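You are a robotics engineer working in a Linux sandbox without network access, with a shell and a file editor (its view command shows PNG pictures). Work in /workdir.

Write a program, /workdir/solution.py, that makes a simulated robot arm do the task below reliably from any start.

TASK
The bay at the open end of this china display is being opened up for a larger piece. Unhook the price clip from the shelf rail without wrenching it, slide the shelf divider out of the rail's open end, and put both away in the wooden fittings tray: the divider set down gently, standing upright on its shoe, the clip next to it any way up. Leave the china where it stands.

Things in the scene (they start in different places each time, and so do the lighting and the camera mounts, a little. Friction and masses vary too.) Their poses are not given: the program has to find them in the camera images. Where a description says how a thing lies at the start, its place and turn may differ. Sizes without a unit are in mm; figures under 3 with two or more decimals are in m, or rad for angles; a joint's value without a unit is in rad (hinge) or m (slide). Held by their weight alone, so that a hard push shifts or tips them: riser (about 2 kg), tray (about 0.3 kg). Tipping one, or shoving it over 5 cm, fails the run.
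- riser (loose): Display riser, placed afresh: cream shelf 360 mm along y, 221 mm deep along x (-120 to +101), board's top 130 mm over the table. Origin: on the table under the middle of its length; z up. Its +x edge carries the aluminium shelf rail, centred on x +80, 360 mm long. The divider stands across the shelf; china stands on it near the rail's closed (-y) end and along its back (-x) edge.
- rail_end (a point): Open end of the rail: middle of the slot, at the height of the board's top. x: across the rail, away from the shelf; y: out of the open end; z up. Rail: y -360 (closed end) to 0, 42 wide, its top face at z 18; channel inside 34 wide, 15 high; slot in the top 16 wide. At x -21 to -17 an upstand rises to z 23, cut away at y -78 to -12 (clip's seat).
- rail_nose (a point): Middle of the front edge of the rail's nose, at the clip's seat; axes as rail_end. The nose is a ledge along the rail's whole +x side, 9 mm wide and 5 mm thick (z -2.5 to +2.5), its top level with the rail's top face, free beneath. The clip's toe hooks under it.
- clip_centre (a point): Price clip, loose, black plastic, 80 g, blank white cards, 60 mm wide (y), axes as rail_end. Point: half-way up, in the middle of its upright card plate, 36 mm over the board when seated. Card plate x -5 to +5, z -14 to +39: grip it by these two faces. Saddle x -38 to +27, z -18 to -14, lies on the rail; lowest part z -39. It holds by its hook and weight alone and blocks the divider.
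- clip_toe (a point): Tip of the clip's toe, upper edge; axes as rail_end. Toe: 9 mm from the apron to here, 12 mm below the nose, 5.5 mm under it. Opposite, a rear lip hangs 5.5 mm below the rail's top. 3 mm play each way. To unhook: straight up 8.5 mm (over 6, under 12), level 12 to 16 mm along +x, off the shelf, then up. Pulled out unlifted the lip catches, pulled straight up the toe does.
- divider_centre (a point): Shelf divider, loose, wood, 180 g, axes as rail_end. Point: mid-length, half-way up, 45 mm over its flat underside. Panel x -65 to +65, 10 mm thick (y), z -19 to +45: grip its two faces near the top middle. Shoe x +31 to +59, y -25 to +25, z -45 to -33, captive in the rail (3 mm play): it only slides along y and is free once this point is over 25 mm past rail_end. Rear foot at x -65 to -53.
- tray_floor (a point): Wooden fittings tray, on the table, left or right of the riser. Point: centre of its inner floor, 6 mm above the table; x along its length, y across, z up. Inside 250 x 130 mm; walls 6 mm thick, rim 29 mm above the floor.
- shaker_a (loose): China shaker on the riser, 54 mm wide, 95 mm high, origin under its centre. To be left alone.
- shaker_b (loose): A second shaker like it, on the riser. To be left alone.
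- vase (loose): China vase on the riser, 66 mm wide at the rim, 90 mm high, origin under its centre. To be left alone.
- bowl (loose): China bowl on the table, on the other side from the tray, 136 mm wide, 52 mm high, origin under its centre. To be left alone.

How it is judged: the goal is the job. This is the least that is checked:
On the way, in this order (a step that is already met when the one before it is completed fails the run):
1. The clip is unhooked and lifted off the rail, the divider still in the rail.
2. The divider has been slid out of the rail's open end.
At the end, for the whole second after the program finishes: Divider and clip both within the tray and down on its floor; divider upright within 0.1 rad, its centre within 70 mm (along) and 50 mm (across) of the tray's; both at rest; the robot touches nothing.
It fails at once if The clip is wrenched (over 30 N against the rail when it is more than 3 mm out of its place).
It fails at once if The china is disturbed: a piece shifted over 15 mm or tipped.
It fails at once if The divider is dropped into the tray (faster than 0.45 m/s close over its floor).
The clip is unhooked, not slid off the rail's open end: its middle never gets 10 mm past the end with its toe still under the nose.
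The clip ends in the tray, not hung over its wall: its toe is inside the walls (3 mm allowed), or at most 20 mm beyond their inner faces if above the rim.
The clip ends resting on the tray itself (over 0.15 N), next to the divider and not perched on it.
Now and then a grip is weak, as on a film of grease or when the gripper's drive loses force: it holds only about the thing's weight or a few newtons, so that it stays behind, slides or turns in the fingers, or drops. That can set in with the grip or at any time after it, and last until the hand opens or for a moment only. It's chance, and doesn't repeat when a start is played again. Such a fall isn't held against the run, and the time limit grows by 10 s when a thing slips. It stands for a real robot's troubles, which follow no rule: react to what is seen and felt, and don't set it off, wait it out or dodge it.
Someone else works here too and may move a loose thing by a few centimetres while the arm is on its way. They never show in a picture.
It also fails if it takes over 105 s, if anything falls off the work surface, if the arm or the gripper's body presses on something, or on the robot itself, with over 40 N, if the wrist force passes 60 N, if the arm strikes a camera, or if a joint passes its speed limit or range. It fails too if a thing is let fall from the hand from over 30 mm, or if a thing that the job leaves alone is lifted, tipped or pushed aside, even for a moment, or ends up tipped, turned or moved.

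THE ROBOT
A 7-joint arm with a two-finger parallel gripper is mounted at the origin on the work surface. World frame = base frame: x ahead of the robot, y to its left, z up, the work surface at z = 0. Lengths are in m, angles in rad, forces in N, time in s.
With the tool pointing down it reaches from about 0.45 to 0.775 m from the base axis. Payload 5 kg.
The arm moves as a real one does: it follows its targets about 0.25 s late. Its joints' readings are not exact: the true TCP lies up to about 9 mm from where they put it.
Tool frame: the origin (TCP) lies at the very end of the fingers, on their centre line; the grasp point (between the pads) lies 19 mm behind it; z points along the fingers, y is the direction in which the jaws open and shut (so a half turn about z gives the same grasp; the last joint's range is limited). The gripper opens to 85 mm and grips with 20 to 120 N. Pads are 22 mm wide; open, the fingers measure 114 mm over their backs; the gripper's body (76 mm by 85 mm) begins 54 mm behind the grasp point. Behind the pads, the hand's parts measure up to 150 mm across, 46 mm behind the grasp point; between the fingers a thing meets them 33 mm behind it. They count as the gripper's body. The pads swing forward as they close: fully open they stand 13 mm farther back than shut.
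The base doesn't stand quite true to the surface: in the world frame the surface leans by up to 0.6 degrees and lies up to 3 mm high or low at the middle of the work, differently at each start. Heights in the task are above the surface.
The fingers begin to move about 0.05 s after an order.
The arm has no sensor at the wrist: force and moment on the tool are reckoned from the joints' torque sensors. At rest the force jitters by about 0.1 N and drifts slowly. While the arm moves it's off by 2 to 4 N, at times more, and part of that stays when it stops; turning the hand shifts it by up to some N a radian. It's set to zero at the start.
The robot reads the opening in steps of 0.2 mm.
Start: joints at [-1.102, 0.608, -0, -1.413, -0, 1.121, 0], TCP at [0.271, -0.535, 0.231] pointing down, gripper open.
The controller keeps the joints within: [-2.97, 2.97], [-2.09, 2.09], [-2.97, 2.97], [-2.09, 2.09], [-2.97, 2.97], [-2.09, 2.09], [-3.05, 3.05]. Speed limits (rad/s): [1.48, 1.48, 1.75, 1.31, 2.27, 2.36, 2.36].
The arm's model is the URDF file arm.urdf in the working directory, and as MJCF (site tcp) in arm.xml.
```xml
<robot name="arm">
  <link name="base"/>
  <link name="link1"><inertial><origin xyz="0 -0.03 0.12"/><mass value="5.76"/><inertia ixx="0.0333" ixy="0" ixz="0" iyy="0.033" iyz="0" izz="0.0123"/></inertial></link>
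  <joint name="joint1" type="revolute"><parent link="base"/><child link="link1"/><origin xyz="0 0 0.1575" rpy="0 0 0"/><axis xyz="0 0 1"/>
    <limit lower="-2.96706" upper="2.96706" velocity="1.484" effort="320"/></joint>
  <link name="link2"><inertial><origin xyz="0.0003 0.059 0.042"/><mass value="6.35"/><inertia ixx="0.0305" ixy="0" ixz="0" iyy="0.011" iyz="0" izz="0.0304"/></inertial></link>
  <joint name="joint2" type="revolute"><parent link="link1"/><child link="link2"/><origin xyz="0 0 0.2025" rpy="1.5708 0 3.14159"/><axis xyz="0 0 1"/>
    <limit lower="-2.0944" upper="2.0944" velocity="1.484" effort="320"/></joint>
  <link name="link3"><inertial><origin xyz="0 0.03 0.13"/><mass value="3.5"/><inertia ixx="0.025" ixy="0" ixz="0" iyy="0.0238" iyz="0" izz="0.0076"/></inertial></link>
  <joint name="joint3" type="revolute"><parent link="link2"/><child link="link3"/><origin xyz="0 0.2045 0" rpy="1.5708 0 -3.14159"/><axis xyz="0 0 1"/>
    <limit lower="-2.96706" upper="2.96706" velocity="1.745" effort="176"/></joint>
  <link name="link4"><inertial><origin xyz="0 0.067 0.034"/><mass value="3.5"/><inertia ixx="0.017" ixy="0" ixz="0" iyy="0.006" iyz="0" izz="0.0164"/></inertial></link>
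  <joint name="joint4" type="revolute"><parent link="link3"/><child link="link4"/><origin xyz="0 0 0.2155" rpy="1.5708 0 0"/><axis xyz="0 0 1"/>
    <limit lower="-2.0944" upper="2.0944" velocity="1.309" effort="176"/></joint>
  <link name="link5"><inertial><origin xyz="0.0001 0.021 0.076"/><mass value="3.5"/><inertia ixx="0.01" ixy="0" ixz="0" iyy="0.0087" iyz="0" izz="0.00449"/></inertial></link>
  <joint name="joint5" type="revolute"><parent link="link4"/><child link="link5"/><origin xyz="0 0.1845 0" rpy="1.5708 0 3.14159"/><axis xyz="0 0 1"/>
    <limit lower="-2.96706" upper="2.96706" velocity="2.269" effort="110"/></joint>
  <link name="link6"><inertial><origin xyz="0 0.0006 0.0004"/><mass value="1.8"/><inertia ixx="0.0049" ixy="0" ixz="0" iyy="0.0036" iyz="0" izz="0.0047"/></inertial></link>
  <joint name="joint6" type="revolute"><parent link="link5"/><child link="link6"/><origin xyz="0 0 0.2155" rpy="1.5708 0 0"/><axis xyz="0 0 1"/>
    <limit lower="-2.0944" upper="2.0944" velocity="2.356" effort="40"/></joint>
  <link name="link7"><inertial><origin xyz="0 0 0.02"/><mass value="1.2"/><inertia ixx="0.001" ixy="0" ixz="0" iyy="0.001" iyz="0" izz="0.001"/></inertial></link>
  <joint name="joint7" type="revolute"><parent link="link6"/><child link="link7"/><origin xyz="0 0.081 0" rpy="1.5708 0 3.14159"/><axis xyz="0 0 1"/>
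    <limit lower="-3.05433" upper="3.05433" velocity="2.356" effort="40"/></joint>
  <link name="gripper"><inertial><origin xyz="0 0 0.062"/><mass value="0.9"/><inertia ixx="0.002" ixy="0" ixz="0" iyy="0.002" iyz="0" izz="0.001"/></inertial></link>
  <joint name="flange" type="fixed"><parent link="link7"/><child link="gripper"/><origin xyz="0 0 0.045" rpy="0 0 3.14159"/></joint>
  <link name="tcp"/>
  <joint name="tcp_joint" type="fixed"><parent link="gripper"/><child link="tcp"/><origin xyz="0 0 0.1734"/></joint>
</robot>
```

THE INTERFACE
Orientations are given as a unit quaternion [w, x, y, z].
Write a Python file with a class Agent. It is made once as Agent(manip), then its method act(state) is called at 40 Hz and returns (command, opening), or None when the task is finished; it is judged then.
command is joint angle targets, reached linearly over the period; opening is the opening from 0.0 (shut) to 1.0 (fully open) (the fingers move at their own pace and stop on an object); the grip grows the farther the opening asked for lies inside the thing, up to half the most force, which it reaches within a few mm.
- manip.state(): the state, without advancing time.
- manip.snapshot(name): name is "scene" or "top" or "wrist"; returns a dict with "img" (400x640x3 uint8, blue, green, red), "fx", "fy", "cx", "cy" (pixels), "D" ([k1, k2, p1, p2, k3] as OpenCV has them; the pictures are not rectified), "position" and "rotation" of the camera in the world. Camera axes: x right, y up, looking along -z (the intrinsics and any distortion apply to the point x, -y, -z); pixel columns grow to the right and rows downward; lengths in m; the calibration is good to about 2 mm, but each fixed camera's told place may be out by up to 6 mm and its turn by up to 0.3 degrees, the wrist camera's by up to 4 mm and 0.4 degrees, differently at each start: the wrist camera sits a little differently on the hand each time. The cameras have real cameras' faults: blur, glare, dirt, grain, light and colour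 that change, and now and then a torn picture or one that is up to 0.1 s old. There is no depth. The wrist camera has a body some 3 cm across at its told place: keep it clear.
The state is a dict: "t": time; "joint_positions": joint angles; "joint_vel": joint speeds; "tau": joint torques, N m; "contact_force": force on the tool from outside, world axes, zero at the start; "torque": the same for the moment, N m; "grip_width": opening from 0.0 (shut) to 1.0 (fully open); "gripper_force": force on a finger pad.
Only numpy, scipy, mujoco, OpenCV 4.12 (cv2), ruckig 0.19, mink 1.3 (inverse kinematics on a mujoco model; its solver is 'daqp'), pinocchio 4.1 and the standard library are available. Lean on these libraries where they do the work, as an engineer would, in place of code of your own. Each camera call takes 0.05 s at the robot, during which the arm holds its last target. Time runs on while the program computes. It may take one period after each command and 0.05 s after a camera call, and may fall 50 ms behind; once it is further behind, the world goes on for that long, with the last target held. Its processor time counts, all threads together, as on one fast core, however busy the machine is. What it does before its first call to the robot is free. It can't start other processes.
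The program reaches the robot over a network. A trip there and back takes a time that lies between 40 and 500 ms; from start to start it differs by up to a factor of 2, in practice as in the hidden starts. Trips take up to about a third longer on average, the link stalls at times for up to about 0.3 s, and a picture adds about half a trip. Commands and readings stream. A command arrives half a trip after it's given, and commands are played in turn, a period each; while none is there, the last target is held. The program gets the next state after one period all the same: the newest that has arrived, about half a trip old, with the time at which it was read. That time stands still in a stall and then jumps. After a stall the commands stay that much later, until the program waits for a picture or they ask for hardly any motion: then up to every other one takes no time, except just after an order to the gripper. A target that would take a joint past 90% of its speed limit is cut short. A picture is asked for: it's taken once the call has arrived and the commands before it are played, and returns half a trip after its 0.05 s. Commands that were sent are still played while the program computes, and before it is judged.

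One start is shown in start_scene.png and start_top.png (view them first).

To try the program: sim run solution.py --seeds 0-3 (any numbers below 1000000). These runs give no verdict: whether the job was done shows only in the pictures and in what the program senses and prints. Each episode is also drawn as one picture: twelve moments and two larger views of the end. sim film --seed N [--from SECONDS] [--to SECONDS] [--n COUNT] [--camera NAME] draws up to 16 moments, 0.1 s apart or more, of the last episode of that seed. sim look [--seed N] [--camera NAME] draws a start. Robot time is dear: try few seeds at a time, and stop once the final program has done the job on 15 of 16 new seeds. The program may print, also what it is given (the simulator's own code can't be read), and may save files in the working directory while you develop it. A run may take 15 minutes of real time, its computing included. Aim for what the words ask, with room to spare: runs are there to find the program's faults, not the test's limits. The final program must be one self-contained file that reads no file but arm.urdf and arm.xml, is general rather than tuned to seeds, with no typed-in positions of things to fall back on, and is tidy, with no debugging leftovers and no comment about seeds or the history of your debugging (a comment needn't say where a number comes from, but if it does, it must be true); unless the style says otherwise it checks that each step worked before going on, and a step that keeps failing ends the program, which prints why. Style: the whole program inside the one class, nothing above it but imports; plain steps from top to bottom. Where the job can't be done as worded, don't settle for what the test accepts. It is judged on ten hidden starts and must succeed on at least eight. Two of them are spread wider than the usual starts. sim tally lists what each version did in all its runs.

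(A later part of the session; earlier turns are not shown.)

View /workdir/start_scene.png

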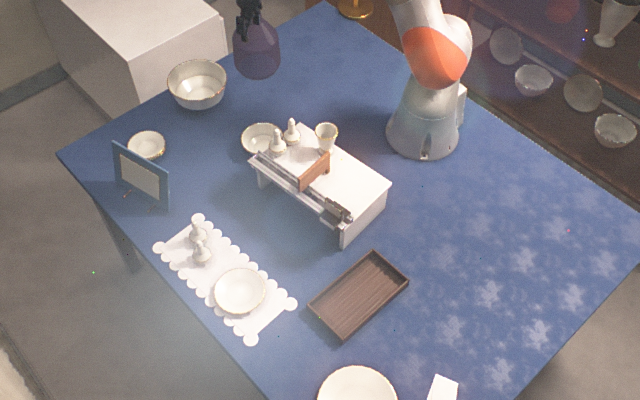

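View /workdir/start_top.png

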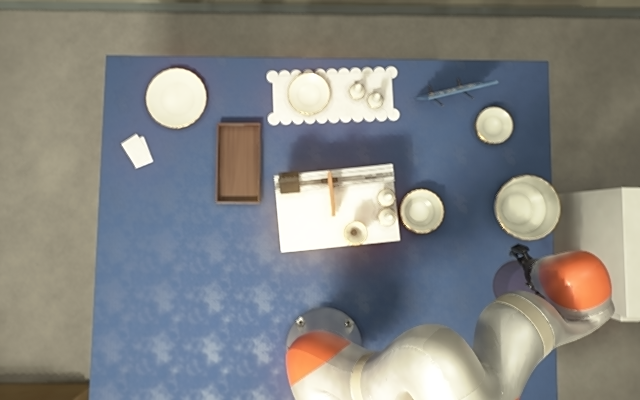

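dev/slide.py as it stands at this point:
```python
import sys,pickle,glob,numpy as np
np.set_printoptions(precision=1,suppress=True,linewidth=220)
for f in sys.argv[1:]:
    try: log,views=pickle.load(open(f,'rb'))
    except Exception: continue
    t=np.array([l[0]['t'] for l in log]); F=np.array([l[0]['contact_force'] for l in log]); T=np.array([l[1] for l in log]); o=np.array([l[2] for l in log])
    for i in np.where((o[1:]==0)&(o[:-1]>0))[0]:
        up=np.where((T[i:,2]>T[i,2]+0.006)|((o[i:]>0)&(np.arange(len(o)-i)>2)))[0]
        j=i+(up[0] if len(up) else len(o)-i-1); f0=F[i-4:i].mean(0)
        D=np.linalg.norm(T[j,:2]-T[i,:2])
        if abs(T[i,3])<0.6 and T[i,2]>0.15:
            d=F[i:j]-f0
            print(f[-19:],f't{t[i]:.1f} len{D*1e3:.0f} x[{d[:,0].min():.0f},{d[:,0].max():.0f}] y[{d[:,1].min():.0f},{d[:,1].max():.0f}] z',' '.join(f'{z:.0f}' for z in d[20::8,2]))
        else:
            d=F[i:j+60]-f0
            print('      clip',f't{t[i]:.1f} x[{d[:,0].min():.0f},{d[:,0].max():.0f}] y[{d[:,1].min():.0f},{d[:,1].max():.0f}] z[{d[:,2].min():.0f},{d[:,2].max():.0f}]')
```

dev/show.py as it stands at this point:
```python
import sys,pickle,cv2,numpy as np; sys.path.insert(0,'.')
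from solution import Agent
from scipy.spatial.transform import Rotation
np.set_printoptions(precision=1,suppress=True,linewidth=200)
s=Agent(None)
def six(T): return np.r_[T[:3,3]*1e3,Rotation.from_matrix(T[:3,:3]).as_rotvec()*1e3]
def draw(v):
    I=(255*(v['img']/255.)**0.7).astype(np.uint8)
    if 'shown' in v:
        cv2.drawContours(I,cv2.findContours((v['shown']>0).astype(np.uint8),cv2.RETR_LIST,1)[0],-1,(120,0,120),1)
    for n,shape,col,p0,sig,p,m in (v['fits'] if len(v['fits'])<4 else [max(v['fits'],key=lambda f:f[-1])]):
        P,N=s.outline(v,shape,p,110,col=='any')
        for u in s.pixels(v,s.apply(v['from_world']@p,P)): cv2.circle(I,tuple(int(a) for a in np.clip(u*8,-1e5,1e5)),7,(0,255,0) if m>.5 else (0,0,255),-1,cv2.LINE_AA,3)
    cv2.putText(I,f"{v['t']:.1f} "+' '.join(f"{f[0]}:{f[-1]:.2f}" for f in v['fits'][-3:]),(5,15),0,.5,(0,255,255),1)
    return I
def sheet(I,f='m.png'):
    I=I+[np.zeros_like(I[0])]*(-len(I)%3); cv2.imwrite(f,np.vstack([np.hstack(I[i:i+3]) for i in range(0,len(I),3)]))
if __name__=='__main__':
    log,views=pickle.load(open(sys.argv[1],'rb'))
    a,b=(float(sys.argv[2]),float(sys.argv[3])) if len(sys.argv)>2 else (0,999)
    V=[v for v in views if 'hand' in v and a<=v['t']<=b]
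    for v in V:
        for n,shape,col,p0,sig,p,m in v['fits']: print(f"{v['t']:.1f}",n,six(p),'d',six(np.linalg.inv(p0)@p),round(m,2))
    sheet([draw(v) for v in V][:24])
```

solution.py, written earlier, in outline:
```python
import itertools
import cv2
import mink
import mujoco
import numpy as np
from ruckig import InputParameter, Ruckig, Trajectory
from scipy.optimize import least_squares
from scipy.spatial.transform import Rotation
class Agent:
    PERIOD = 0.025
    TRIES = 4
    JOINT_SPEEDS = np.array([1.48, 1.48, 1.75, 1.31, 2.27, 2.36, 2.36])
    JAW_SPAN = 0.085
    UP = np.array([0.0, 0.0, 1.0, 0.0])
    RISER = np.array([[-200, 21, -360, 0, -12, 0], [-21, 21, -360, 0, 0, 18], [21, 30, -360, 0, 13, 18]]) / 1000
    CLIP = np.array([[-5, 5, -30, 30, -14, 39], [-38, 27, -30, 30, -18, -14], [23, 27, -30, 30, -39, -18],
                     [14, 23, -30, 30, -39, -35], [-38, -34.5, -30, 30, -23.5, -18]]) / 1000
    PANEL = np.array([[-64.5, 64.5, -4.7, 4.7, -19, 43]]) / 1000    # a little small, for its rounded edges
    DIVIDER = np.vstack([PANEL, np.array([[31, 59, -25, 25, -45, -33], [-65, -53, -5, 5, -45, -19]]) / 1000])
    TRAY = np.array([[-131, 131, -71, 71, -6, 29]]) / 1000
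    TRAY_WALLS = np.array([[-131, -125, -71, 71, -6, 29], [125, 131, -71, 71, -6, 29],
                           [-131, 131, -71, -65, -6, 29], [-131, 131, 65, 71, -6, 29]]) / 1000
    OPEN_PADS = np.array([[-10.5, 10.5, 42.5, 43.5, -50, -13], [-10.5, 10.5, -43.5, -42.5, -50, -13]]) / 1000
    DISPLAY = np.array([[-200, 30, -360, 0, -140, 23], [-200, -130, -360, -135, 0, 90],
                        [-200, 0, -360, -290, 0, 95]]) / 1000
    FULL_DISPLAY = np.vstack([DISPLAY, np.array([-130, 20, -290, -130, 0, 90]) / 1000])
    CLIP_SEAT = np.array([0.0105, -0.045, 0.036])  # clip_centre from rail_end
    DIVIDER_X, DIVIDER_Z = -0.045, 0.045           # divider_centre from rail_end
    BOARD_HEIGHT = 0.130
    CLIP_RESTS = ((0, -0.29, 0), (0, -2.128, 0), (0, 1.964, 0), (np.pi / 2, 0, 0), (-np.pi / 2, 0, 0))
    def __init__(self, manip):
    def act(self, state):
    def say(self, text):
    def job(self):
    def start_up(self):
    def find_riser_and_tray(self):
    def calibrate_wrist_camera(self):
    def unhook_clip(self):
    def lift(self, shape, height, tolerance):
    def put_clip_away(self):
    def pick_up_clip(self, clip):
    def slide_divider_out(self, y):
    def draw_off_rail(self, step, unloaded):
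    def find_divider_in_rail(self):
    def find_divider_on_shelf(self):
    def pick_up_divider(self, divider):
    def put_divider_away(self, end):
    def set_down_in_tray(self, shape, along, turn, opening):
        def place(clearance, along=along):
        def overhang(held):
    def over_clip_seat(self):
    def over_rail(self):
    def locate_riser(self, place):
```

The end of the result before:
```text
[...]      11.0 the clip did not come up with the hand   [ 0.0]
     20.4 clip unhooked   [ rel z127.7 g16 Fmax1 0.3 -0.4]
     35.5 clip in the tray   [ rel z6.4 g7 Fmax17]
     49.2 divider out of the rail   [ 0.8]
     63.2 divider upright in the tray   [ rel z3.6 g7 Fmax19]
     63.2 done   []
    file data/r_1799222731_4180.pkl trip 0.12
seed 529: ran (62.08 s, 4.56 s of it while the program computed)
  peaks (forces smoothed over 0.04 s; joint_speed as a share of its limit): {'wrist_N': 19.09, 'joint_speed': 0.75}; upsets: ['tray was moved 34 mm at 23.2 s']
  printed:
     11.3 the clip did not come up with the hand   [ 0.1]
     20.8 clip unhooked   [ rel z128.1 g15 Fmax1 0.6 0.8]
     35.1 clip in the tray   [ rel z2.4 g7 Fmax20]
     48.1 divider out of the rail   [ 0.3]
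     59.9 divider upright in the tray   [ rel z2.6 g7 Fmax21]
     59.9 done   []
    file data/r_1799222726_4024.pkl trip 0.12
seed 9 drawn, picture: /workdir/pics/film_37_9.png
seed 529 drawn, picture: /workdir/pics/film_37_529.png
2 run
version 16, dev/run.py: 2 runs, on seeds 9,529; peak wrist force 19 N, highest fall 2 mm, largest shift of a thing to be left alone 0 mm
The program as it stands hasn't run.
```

```bash
cd /workdir; python3 dev/slide.py data/r_1799222731_4180.pkl data/r_1799222726_4024.pkl; sim run solution.py --seeds 200-203
```

```text
      clip t8.6 x[-1,0] y[0,1] z[-3,14]
      clip t13.8 x[-1,2] y[-0,2] z[-3,15]
1799222731_4180.pkl t41.8 len234 x[-2,2] y[-2,1] z 2 -1 -1 -1 -2 -3 -2 -2 -2 -3 -3 -2 -2 -1 -1 -0 0 0 -0 -1 -2 -2 -1 -1 -1 -1 -1 -2 -1 -2 -3 -2
      clip t8.9 x[-0,1] y[-0,1] z[-2,5]
      clip t14.3 x[-1,1] y[-1,0] z[-3,6]
1799222726_4024.pkl t41.3 len197 x[-3,1] y[-3,6] z 3 3 3 2 0 -2 -4 -3 -3 -4 -3 -3 -3 -3 -3 -3 -4 -4 -4 -4 -4 -4 -4 -3 -4 -3 -4 -5 -3 -3
seed 200: ran (59.04 s, 3.27 s of it while the program computed)
  peaks (forces smoothed over 0.04 s; joint_speed as a share of its limit): {'wrist_N': 21.75, 'joint_speed': 0.6}
  printed:
     14.8 s: clip unhooked
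     29.4 s: clip in the tray
     42.9 s: divider out of the rail
     56.8 s: divider upright in the tray
     56.8 s: done
seed 201: ran (51.75 s, 3.37 s of it while the program computed)
  peaks (forces smoothed over 0.04 s; joint_speed as a share of its limit): {'wrist_N': 18.81, 'joint_speed': 0.75}
  printed:
     14.6 s: clip unhooked
     26.7 s: clip in the tray
     39.4 s: divider out of the rail
     49.5 s: divider upright in the tray
     49.5 s: done
seed 202: ran (23.78 s, 2.04 s of it while the program computed)
  peaks (forces smoothed over 0.04 s; joint_speed as a share of its limit): {'wrist_N': 3.57, 'joint_speed': 0.52}
  printed:
     14.6 s: clip unhooked
     22.0 s: stopped, because the wrist camera does not find the tray
seed 203: ran (56.99 s, 3.56 s of it while the program computed)
  peaks (forces smoothed over 0.04 s; joint_speed as a share of its limit): {'wrist_N': 29.41, 'joint_speed': 0.74}; upsets: ['tray was moved 23 mm at 19.0 s']
  printed:
     16.0 s: clip unhooked
     28.9 s: clip in the tray
     42.5 s: divider out of the rail
     54.7 s: divider upright in the tray
     54.7 s: done
seed 200 drawn, picture: /workdir/pics/film_41_200.png
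seed 201 drawn, picture: /workdir/pics/film_41_201.png
seed 202 drawn, picture: /workdir/pics/film_41_202.png
seed 203 drawn, picture: /workdir/pics/film_41_203.png
4 run
```

View /workdir/pics/film_41_202.png

```bash
cd /workdir; sim run dev/run.py --seeds 202 | tee o.txt; python3 dev/show.py $(grep -o 'data/r_[0-9_]*.pkl' o.txt) 15 30
```

View /workdir/m.png

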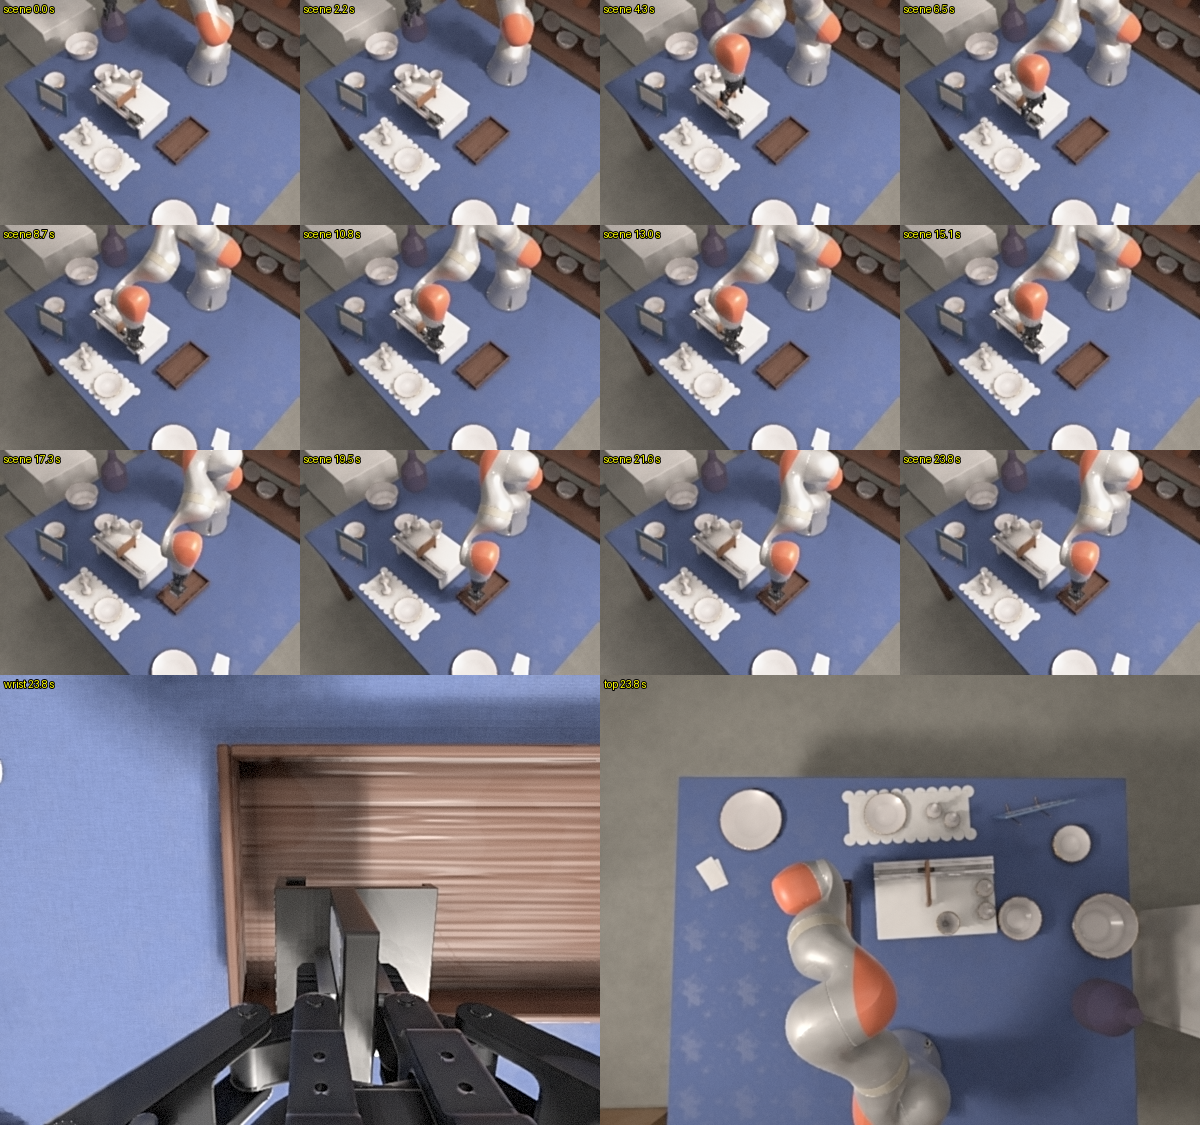

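```text
seed 202: ran (23.81 s, 2.06 s of it while the program computed)
  peaks (forces smoothed over 0.04 s; joint_speed as a share of its limit): {'wrist_N': 3.61, 'joint_speed': 0.52}
  printed:
     14.6 clip unhooked   [ -0.0 0.7]
     22.1 stopped, because the wrist camera does not find the tray   []
    file data/r_1799223020_4192.pkl trip 0.13
seed 202 drawn, picture: /workdir/pics/film_42_202.png
1 run
17.8 TRAY [462.1 231.8  -0.2   0.    0.    4.3] d [-1.4 -1.7 -6.2  0.   0.   3.1] 0.97
17.8 CLIP [538.8 254.8 144.4  -3.    0.   49.8] d [-0.2 -0.4 -0.7 -3.  -0.   0.6] 0.76
17.8 CLIP [538.8 254.8 144.2  -3.4  -0.   49.6] d [-0.2 -0.   3.1 21.6 -0.   0.4] 0.73
17.8 CLIP [538.8 254.8 144.4  -2.4   0.   50.3] d [-0.  -0.   0.   0.6 -0.   0.5] 0.73
19.7 TRAY [462.5 225.6  -0.3   0.    0.  -10.9] d [  0.4  -0.1  -0.1   0.    0.  -15.2] 0.44
20.1 TRAY [462.5 225.9  -0.5   0.    0.   -9.2] d [  0.4   0.2  -0.3   0.    0.  -13.5] 0.46
20.5 TRAY [462.5 225.7  -0.2   0.    0.  -10.5] d [  0.4  -0.1  -0.1   0.    0.  -14.8] 0.45
20.9 TRAY [462.5 225.9  -0.5   0.    0.   -9.9] d [  0.4   0.1  -0.3   0.    0.  -14.2] 0.45
21.3 TRAY [462.5 225.9  -0.2   0.    0.   -8.9] d [  0.3   0.1   0.    0.    0.  -13.3] 0.46
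21.6 TRAY [462.7 226.4  -1.3   0.    0.  -10.3] d [  0.5   0.6  -1.1   0.    0.  -14.6] 0.45
22.0 TRAY [462.6 226.   -0.8   0.    0.  -10.7] d [  0.5   0.3  -0.7   0.    0.  -15. ] 0.46
22.4 TRAY [462.5 226.   -0.5   0.    0.   -9.3] d [  0.4   0.2  -0.3   0.    0.  -13.6] 0.45
```

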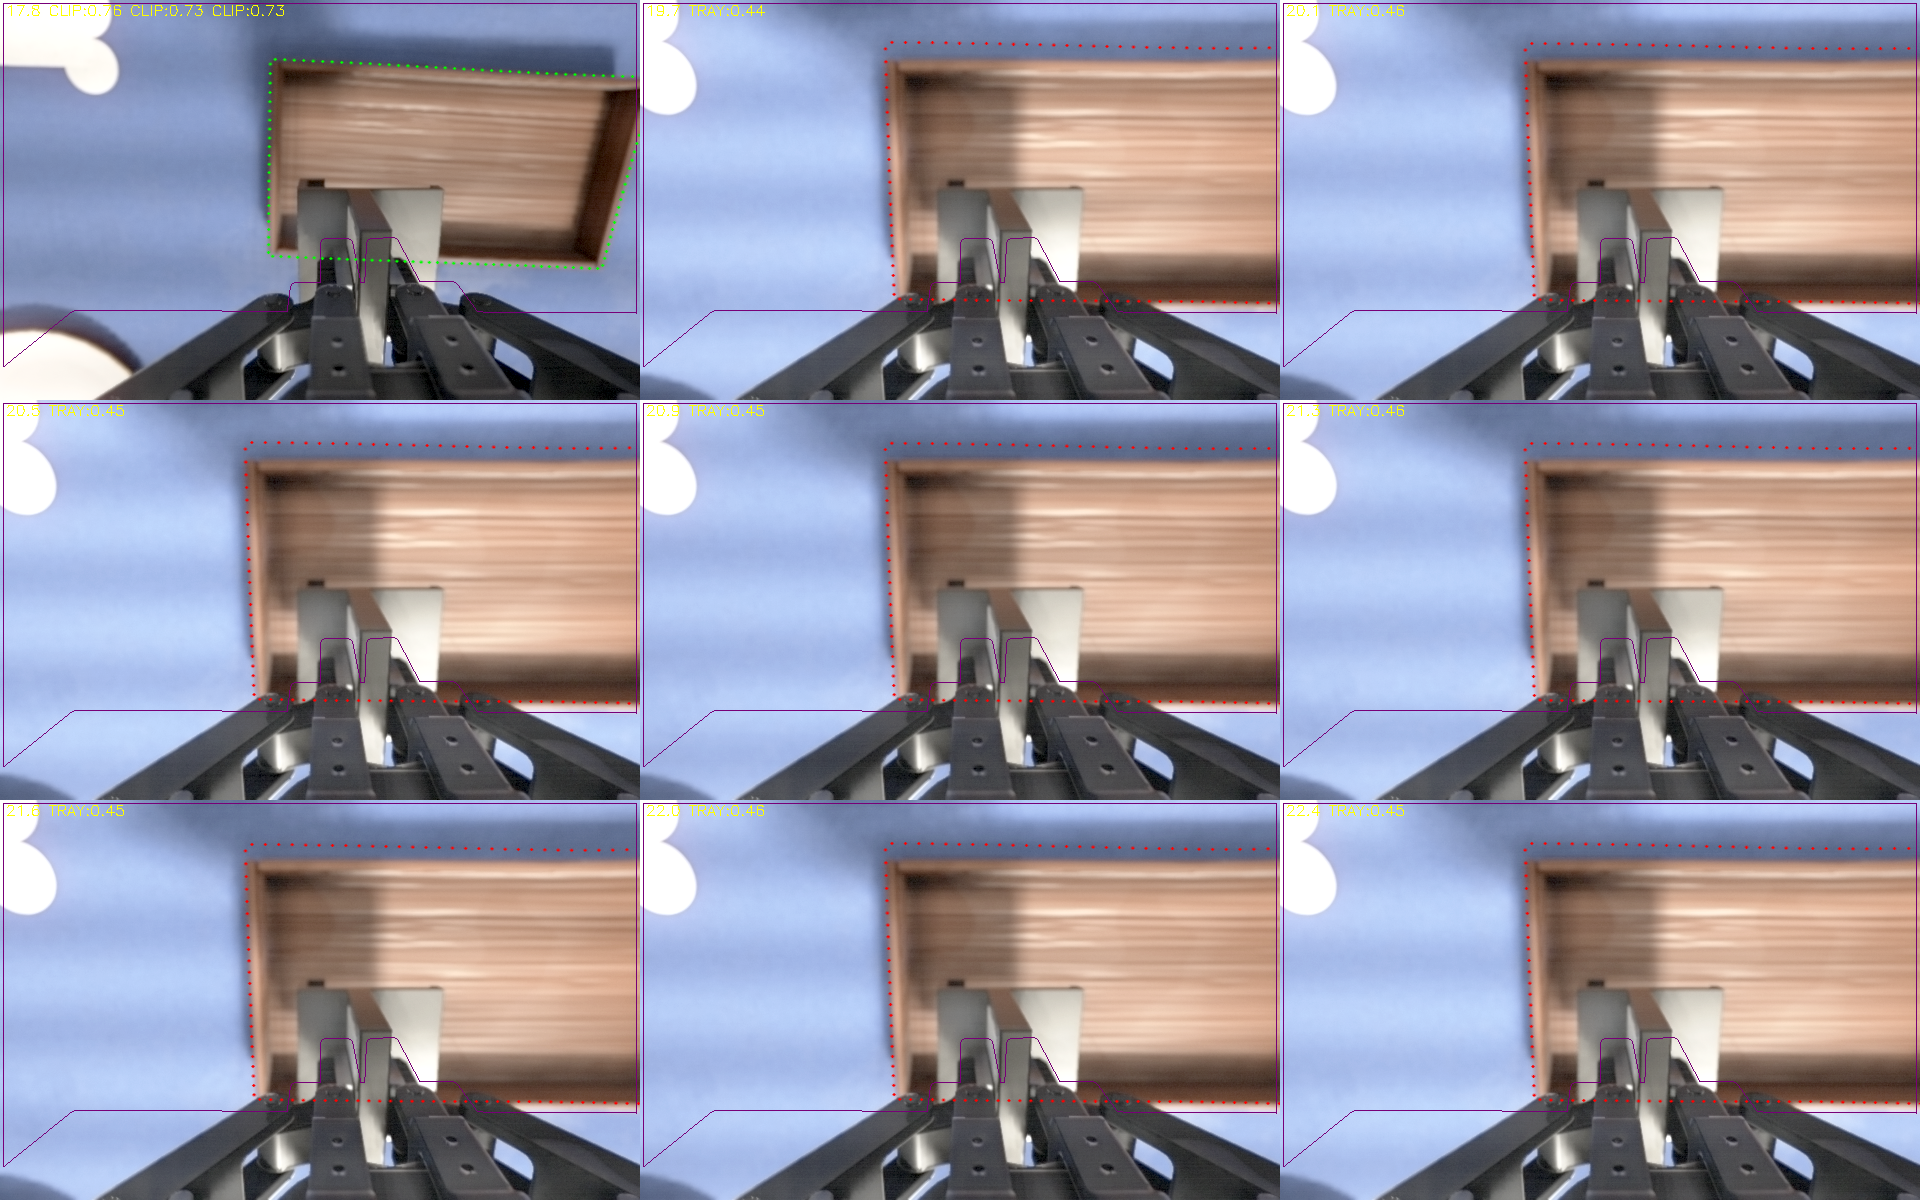

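```bash
cd /workdir; cat > dev/tr.py <<'E'
import sys,pickle,glob,time,numpy as np; sys.path.insert(0,'.')
from solution import Agent
s=Agent(None); rng=np.random.default_rng(0)
T=[];R=[]
for f in sorted(glob.glob('data/r_*.pkl'))[4:]:
    log,views=pickle.load(open(f,'rb')); last=None
    for v in views:
        ft=[x for x in v['fits'] if x[0]=='TRAY']; fh=[x for x in v['fits'] if x[0] in('CLIP','DIVIDER')]
        if ft:
            if fh: last=(fh[0][1],np.linalg.inv(v['hand'])@fh[0][3])
            if last is None: continue
            a=dict(v,shown=v['shown'].copy()); s.hide(a,last[0],v['hand']@last[1])
            if ft[0][-1]>.55: good=ft[0][5]
            T.append((f,a,s.fit(a,s.TRAY,'warm',good,(0.01,0.01,0.003,0,0,0.05))))
        fr=[x for x in v['fits'] if x[0]=='RISER']
        if fr: b=max(fr,key=lambda x:x[-1]); R.append((f,v,(b[5],b[6])))
print(len(T),len(R),np.round(np.percentile([t[2][1] for t in T],[0,5,50]),2),np.round(np.percentile([t[2][1] for t in R],[0,5,50]),2))
sig=(0.01,0.01,0.003,0,0,0.05)
g=np.arange(-0.066,0.067,0.006); h=np.arange(-0.054,0.055,0.006)
def t0(v,p): return s.fit(v,s.TRAY,'warm',s.search(v,s.TRAY,'warm',p,0.005,x=g,y=g,rz=4*g[1::2])[0],sig)
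def t1(v,p): return s.fit(v,s.TRAY,'warm',s.search(v,s.TRAY,'warm',p,0.005,x=g,y=g,rz=4*g[1::2])[0],sig,24)
def t2(v,p): return s.best_fit(v,s.TRAY,'warm',[p,s.search(v,s.TRAY,'warm',p,0.005,x=g,y=g,rz=4*g[1::2])[0]],sig,24)
def r0(v,p): return s.best_fit(v,s.RISER,'light',[s.search(v,s.RISER,c,p,0.005,x=h,y=h,rz=3*h[::2])[0] for c in('light','warm')],sig)
def r1(v,p): return s.best_fit(v,s.RISER,'light',[s.search(v,s.RISER,c,p,0.005,x=h,y=h,rz=3*h[::2])[0] for c in('light','warm')],sig,15)
for D,fs,th in((T,(t0,t1,t2),.55),(R,(r0,r1),.5)):
  for amp in (0.004,0.035):
    P=[(f,v,p,p@s.frame(*rng.uniform(-amp,amp,2),rng.uniform(-.004,.004),rz=rng.uniform(-3*amp,3*amp))) for f,v,(p,m) in D for _ in range(3)]
    for fn in fs:
        miss=[];bad=[];t=time.time()
        for f,v,p,p0 in P:
            q,m=fn(v,p0); e=np.abs((np.linalg.inv(p)@q)[:3,3]).max()*1e3
            if m<=th: miss.append((f[-19:-4],round(v['t'])))
            elif e>5: bad.append((f[-19:-4],round(v['t']),round(e),round(float(m),2)))
        print(fn.__name__,amp,len(P),'miss',len(miss),miss[:4],'bad',len(bad),bad[:6],round((time.time()-t)/len(P),3))
E
python3 dev/tr.py
```

```text
79 58 [0.82 0.88 0.97] [0.7  0.75 0.83]
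t0 0.004 237 miss 1 [('1799223020_4192', 21)] bad 33 [('1799219301_4048', 18, 9, 0.85), ('1799219301_4048', 18, 9, 0.77), ('1799219308_4073', 20, 13, 0.89), ('1799219308_4073', 20, 12, 0.89), ('1799220464_3858', 31, 24, 1.0), ('1799220464_3858', 31, 7, 1.0)] 0.235
t1 0.004 237 miss 0 [] bad 44 [('1799219301_4048', 18, 12, 0.86), ('1799219301_4048', 18, 9, 0.77), ('1799219301_4048', 18, 9, 0.77), ('1799219308_4073', 20, 12, 0.89), ('1799219308_4073', 20, 12, 0.89), ('1799219308_4073', 20, 12, 0.89)] 0.234
t2 0.004 237 miss 0 [] bad 37 [('1799219301_4048', 18, 12, 0.86), ('1799219301_4048', 18, 9, 0.79), ('1799219301_4048', 18, 8, 0.77), ('1799219308_4073', 20, 12, 0.89), ('1799219308_4073', 20, 12, 0.89), ('1799219308_4073', 20, 12, 0.89)] 0.309
t0 0.035 237 miss 5 [('1799221315_4098', 23), ('1799223020_4192', 20), ('1799223020_4192', 21), ('1799223020_4192', 22)] bad 33 [('1799219308_4073', 21, 6, 0.98), ('1799219948_4068', 19, 6, 0.86), ('1799220105_4446', 51, 6, 0.62), ('1799220464_3858', 29, 21, 1.0), ('1799220464_3858', 29, 29, 0.99), ('1799220464_3858', 29, 12, 1.0)] 0.244
t1 0.035 237 miss 0 [] bad 47 [('1799219301_4048', 18, 8, 0.77), ('1799219301_4048', 18, 9, 0.8), ('1799219301_4048', 18, 8, 0.77), ('1799219308_4073', 20, 12, 0.89), ('1799219308_4073', 20, 12, 0.89), ('1799219308_4073', 20, 12, 0.89)] 0.28
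t2 0.035 237 miss 0 [] bad 48 [('1799219301_4048', 18, 9, 0.84), ('1799219301_4048', 18, 9, 0.82), ('1799219301_4048', 18, 8, 0.77), ('1799219308_4073', 20, 12, 0.89), ('1799219308_4073', 20, 12, 0.89), ('1799219308_4073', 20, 12, 0.89)] 0.289
r0 0.004 174 miss 0 [] bad 0 [] 0.384
r1 0.004 174 miss 0 [] bad 0 [] 0.329
r0 0.035 174 miss 0 [] bad 0 [] 0.323
r1 0.035 174 miss 0 [] bad 0 [] 0.396
```

```bash
cd /workdir; python3 - <<'E'
s=open('dev/tr.py').read()
s=s[:s.index('for D,fs,th')]+'''
sys.path.insert(0,'dev'); from show import draw,sheet
I=[]
for f,v,(p,m) in T:
    worst=None
    for k in range(4):
        amp=(0.004,0.035)[k%2]
        p0=p@s.frame(*rng.uniform(-amp,amp,2),rng.uniform(-.004,.004),rz=rng.uniform(-3*amp,3*amp))
        q,mq=t2(v,p0); d=(np.linalg.inv(p)@q)[:3,3]*1e3; e=abs(d).max()
        if e>5 and (worst is None or e>worst[0]): worst=(e,d,q,mq)
    if worst:
        print(f[-19:-4],round(v['t']),worst[1].round(1),round(worst[3],2),round(m,2))
        I.append(draw(dict(v,fits=[('a',s.TRAY,'warm',p,0,p,1),('b',s.TRAY,'warm',p,0,worst[2],0)])))
sheet(I[:15])
'''
open('dev/tr2.py','w').write(s)
E
python3 dev/tr2.py
```

View /workdir/m.png

```text
79 58 [0.82 0.88 0.97] [0.7  0.75 0.83]
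1799219301_4048 18 [  0.    0.2 -11.6] 0.86 0.87
1799219308_4073 20 [  8.8  -0.1 -12.2] 0.89 0.93
1799219948_4068 19 [ 4.1 -0.9 -6.3] 0.86 0.98
1799220464_3858 29 [-29.1  -0.    0.1] 1.0 1.0
1799220464_3858 31 [20.1 -0.  -0.1] 1.0 0.96
1799220489_4051 36 [-14.4   0.    0. ] 0.97 0.96
1799222128_4211 21 [-2.  -0.4 -7.6] 0.93 0.95
1799223020_4192 20 [ 1.5 -0.8 -7.2] 0.92 0.88
1799223020_4192 20 [ 1.4 -0.8 -6.7] 0.92 0.88
1799223020_4192 20 [ 1.3 -0.7 -6.6] 0.92 0.89
1799223020_4192 21 [ 1.4 -0.8 -6.9] 0.92 0.89
1799223020_4192 21 [ 1.4 -0.8 -6.9] 0.92 0.89
1799223020_4192 22 [ 1.4 -0.8 -7. ] 0.92 0.88
1799223020_4192 22 [ 1.4 -0.8 -6.9] 0.92 0.88
1799223020_4192 22 [ 1.2 -0.7 -6.1] 0.92 0.89
```

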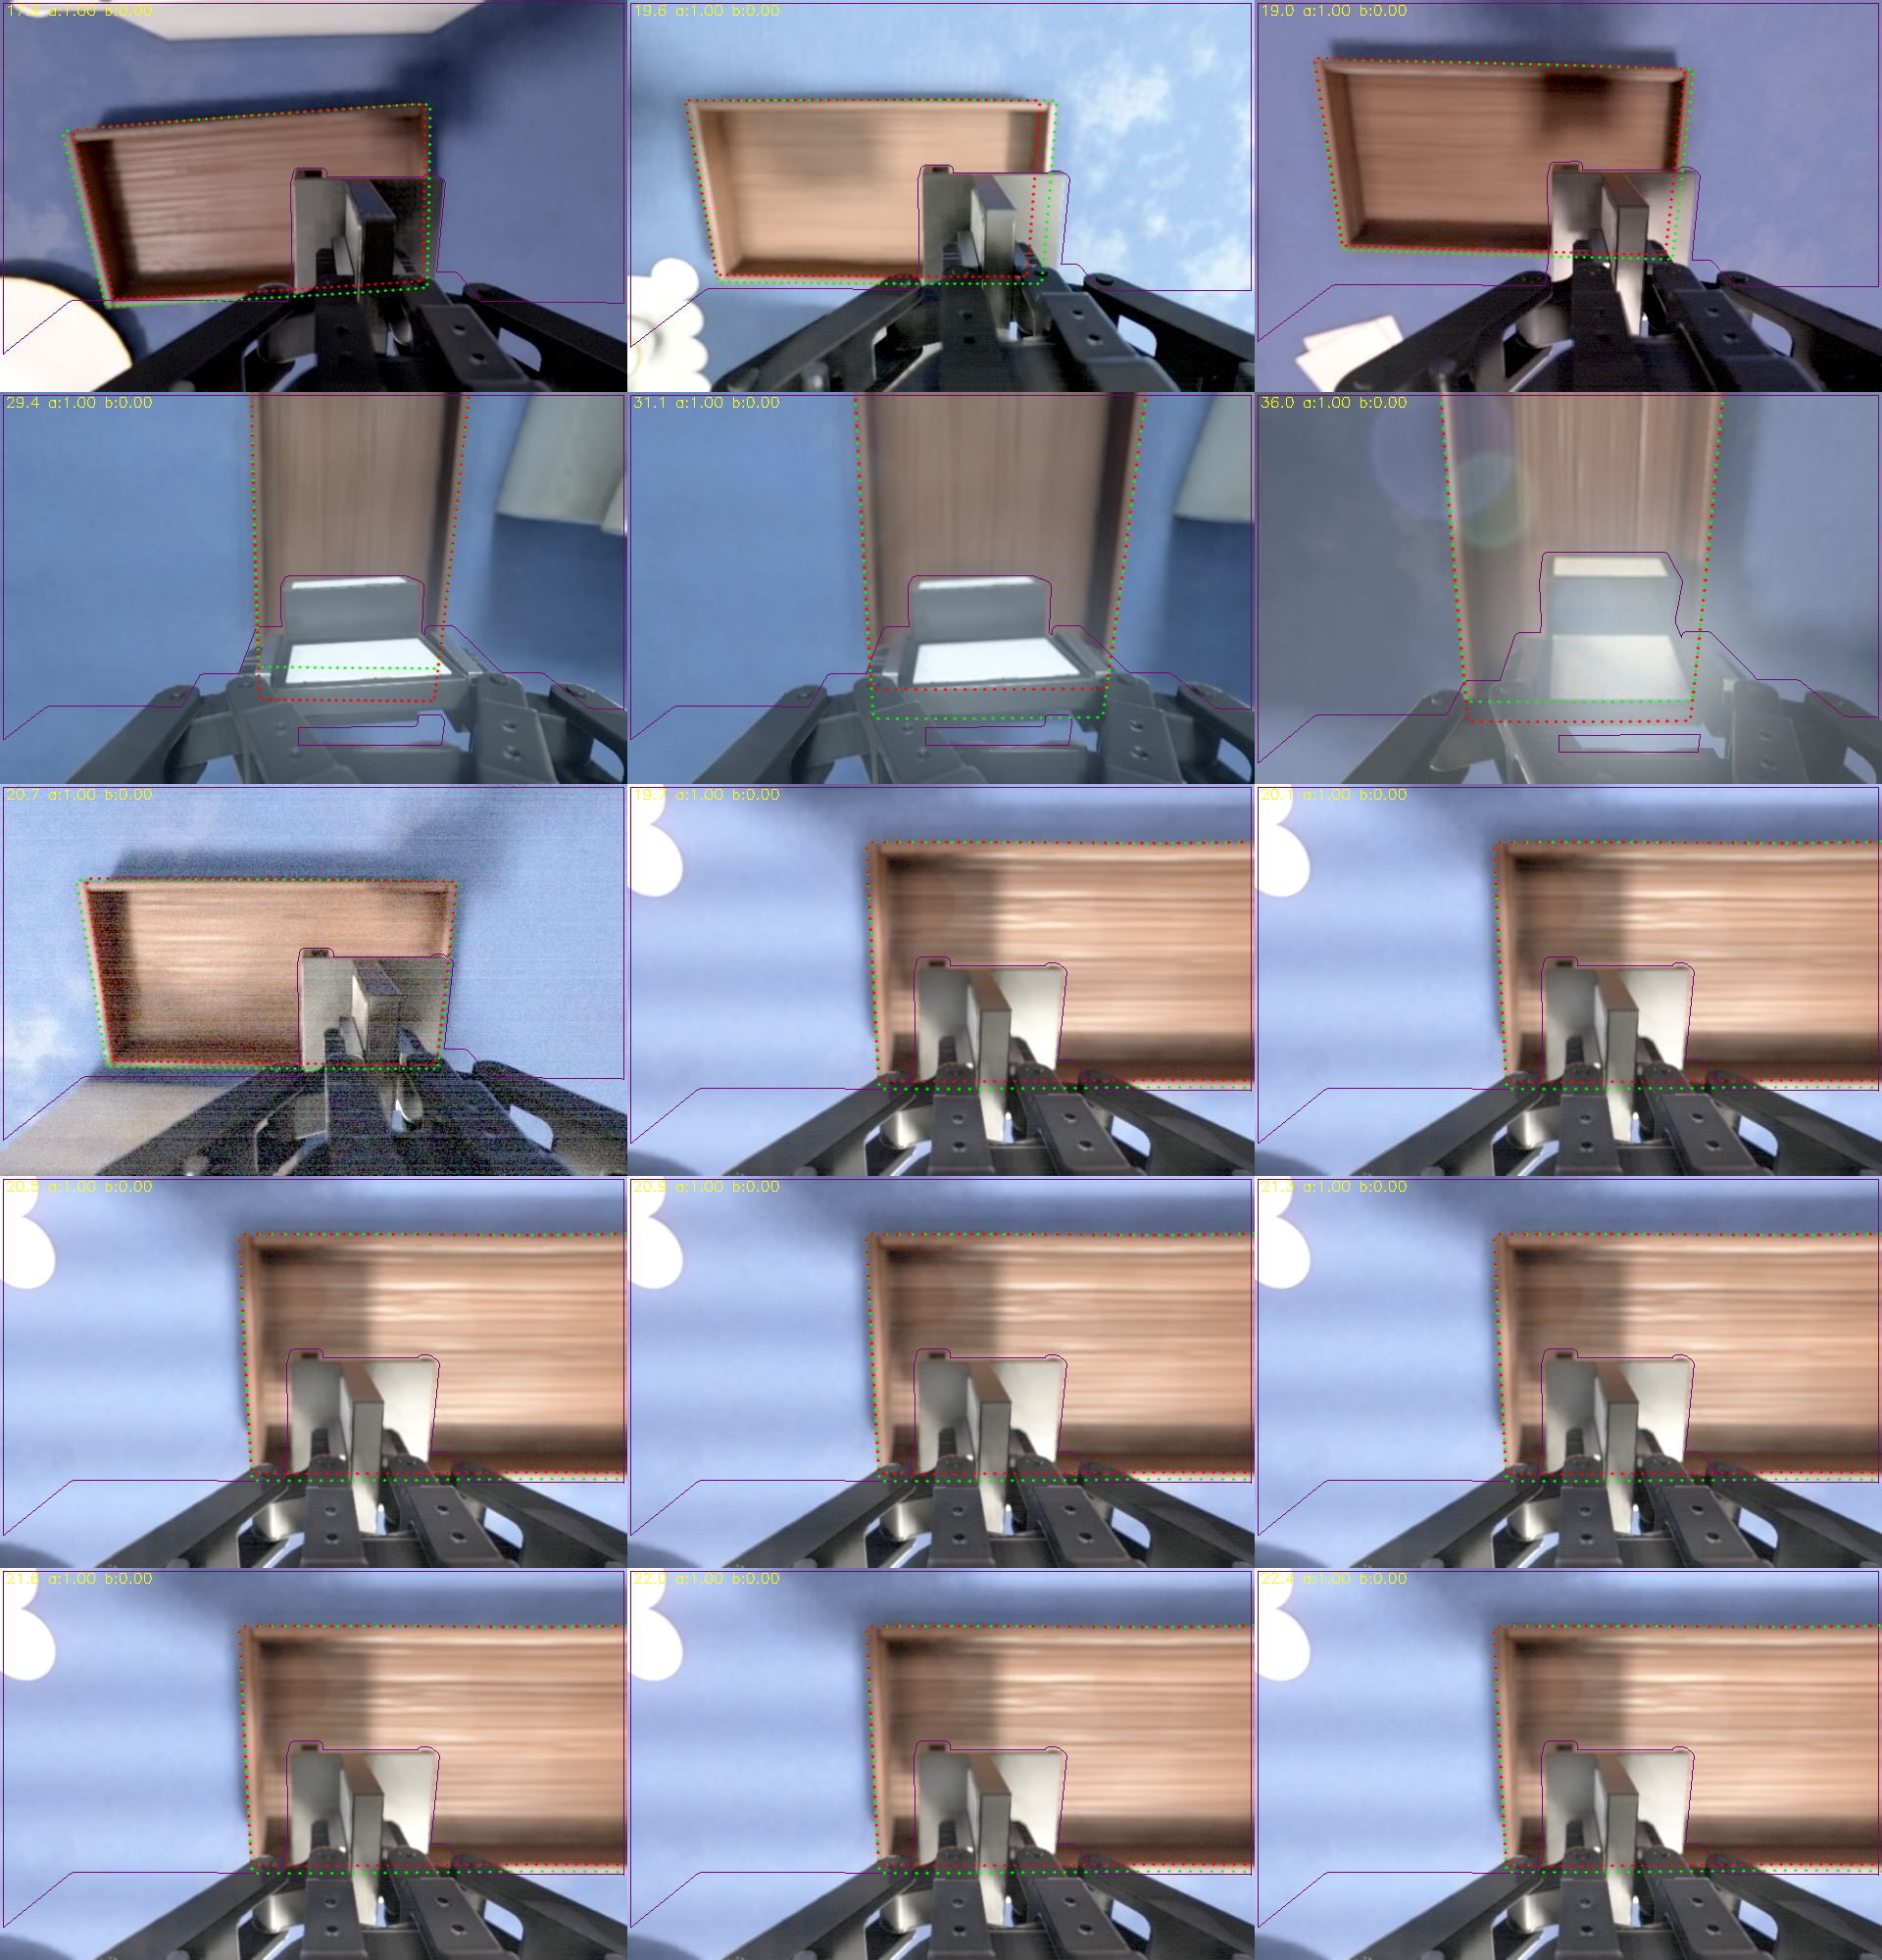

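```bash
cd /workdir; python3 - <<'E'
s=open('dev/tr.py').read()
s=s[:s.index('for D,fs,th')]+'''
import collections
railz={}
for f,v,(p,m) in R: railz.setdefault(f,p[2,3])
L=Agent.likeness
for cap in (9,0.15,0.05,-0.0,'rel'):
    def lk(view,colour):
        w=L(view,'warm')
        if cap=='rel': return np.minimum(w,np.percentile(w[::4,::4],10)+0.45)
        return np.minimum(w,cap)
    s.likeness=lk
    Z=collections.defaultdict(list); M=[]; sp=[]
    rng=np.random.default_rng(0)
    for f,v,(p,m) in T:
        if f[-19:-4] in('1799220464_3858','1799220489_4051') and v['t']<40: continue
        E=[]
        for k in range(4):
            amp=(0.004,0.035)[k%2]
            p0=p@s.frame(*rng.uniform(-amp,amp,2),rz=rng.uniform(-3*amp,3*amp)); p0[2,3]=railz[f]-0.124+rng.uniform(-.004,.004)
            q,mq=t1(v,p0); M.append(mq); E.append(q[:3,3]*1e3); Z[f].append((q[2,3]-railz[f]+0.124)*1e3)
        sp.append(np.ptp(E,axis=0).max())
    print(cap,'match',np.percentile(M,[0,5,50]).round(2),'spread',np.percentile(sp,[50,90,100]).round(1))
    print('   ',' '.join(f'{min(z):.0f}..{max(z):.0f}' for z in Z.values()))
'''
open('dev/tr2.py','w').write(s)
E
python3 dev/tr2.py
```

```text
79 58 [0.82 0.88 0.97] [0.7  0.75 0.83]
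9 match [0.79 0.86 0.97] spread [0.1 0.2 6.5]
    -9..3 -14..-4 -7..-1 -4..-1 -7..-1 -5..-3 -3..-0 -7..-3 -4..-2 -4..-3 -6..-5 -4..-2 -0..0 -4..-2 -7..3 0..1 -5..-2 -2..-1 -3..-1 -9..-2
0.15 match [0.85 0.88 0.98] spread [0.1 0.2 3.2]
    1..3 -4..-2 0..1 -4..-1 -0..1 -5..-3 -3..-0 -3..-1 -4..-2 -4..-3 -6..-4 -4..-2 0..0 -4..-2 -1..3 0..1 -5..-2 -2..-1 -3..-1 -1..2
0.05 match [0.81 0.88 0.98] spread [0.1 0.1 2.3]
    2..3 -3..-1 1..3 -3..-1 1..3 -4..-1 -3..1 -2..-1 -4..-2 -4..-3 -6..-3 -2..-2 0..1 -2..-2 -0..3 0..2 -3..-2 -2..-1 -3..-0 0..0
-0.0 match [0.81 0.88 0.97] spread [0.1 0.2 5. ]
    2..4 -3..-1 1..4 -3..-1 1..4 -4..1 -2..1 -1..-0 -3..-2 -3..-3 -5..-2 -2..-2 0..2 -2..-2 -0..4 0..3 -2..-2 -1..-0 -2..1 1..3
rel match [0.79 0.86 0.97] spread [0.1 0.1 1.6]
    3..5 -2..0 1..4 0..2 1..3 -4..0 -3..0 -1..0 -2..-1 0..1 -6..-4 -2..-2 1..2 -2..-2 0..5 1..5 -2..-1 -2..-1 -3..-0 1..3
```

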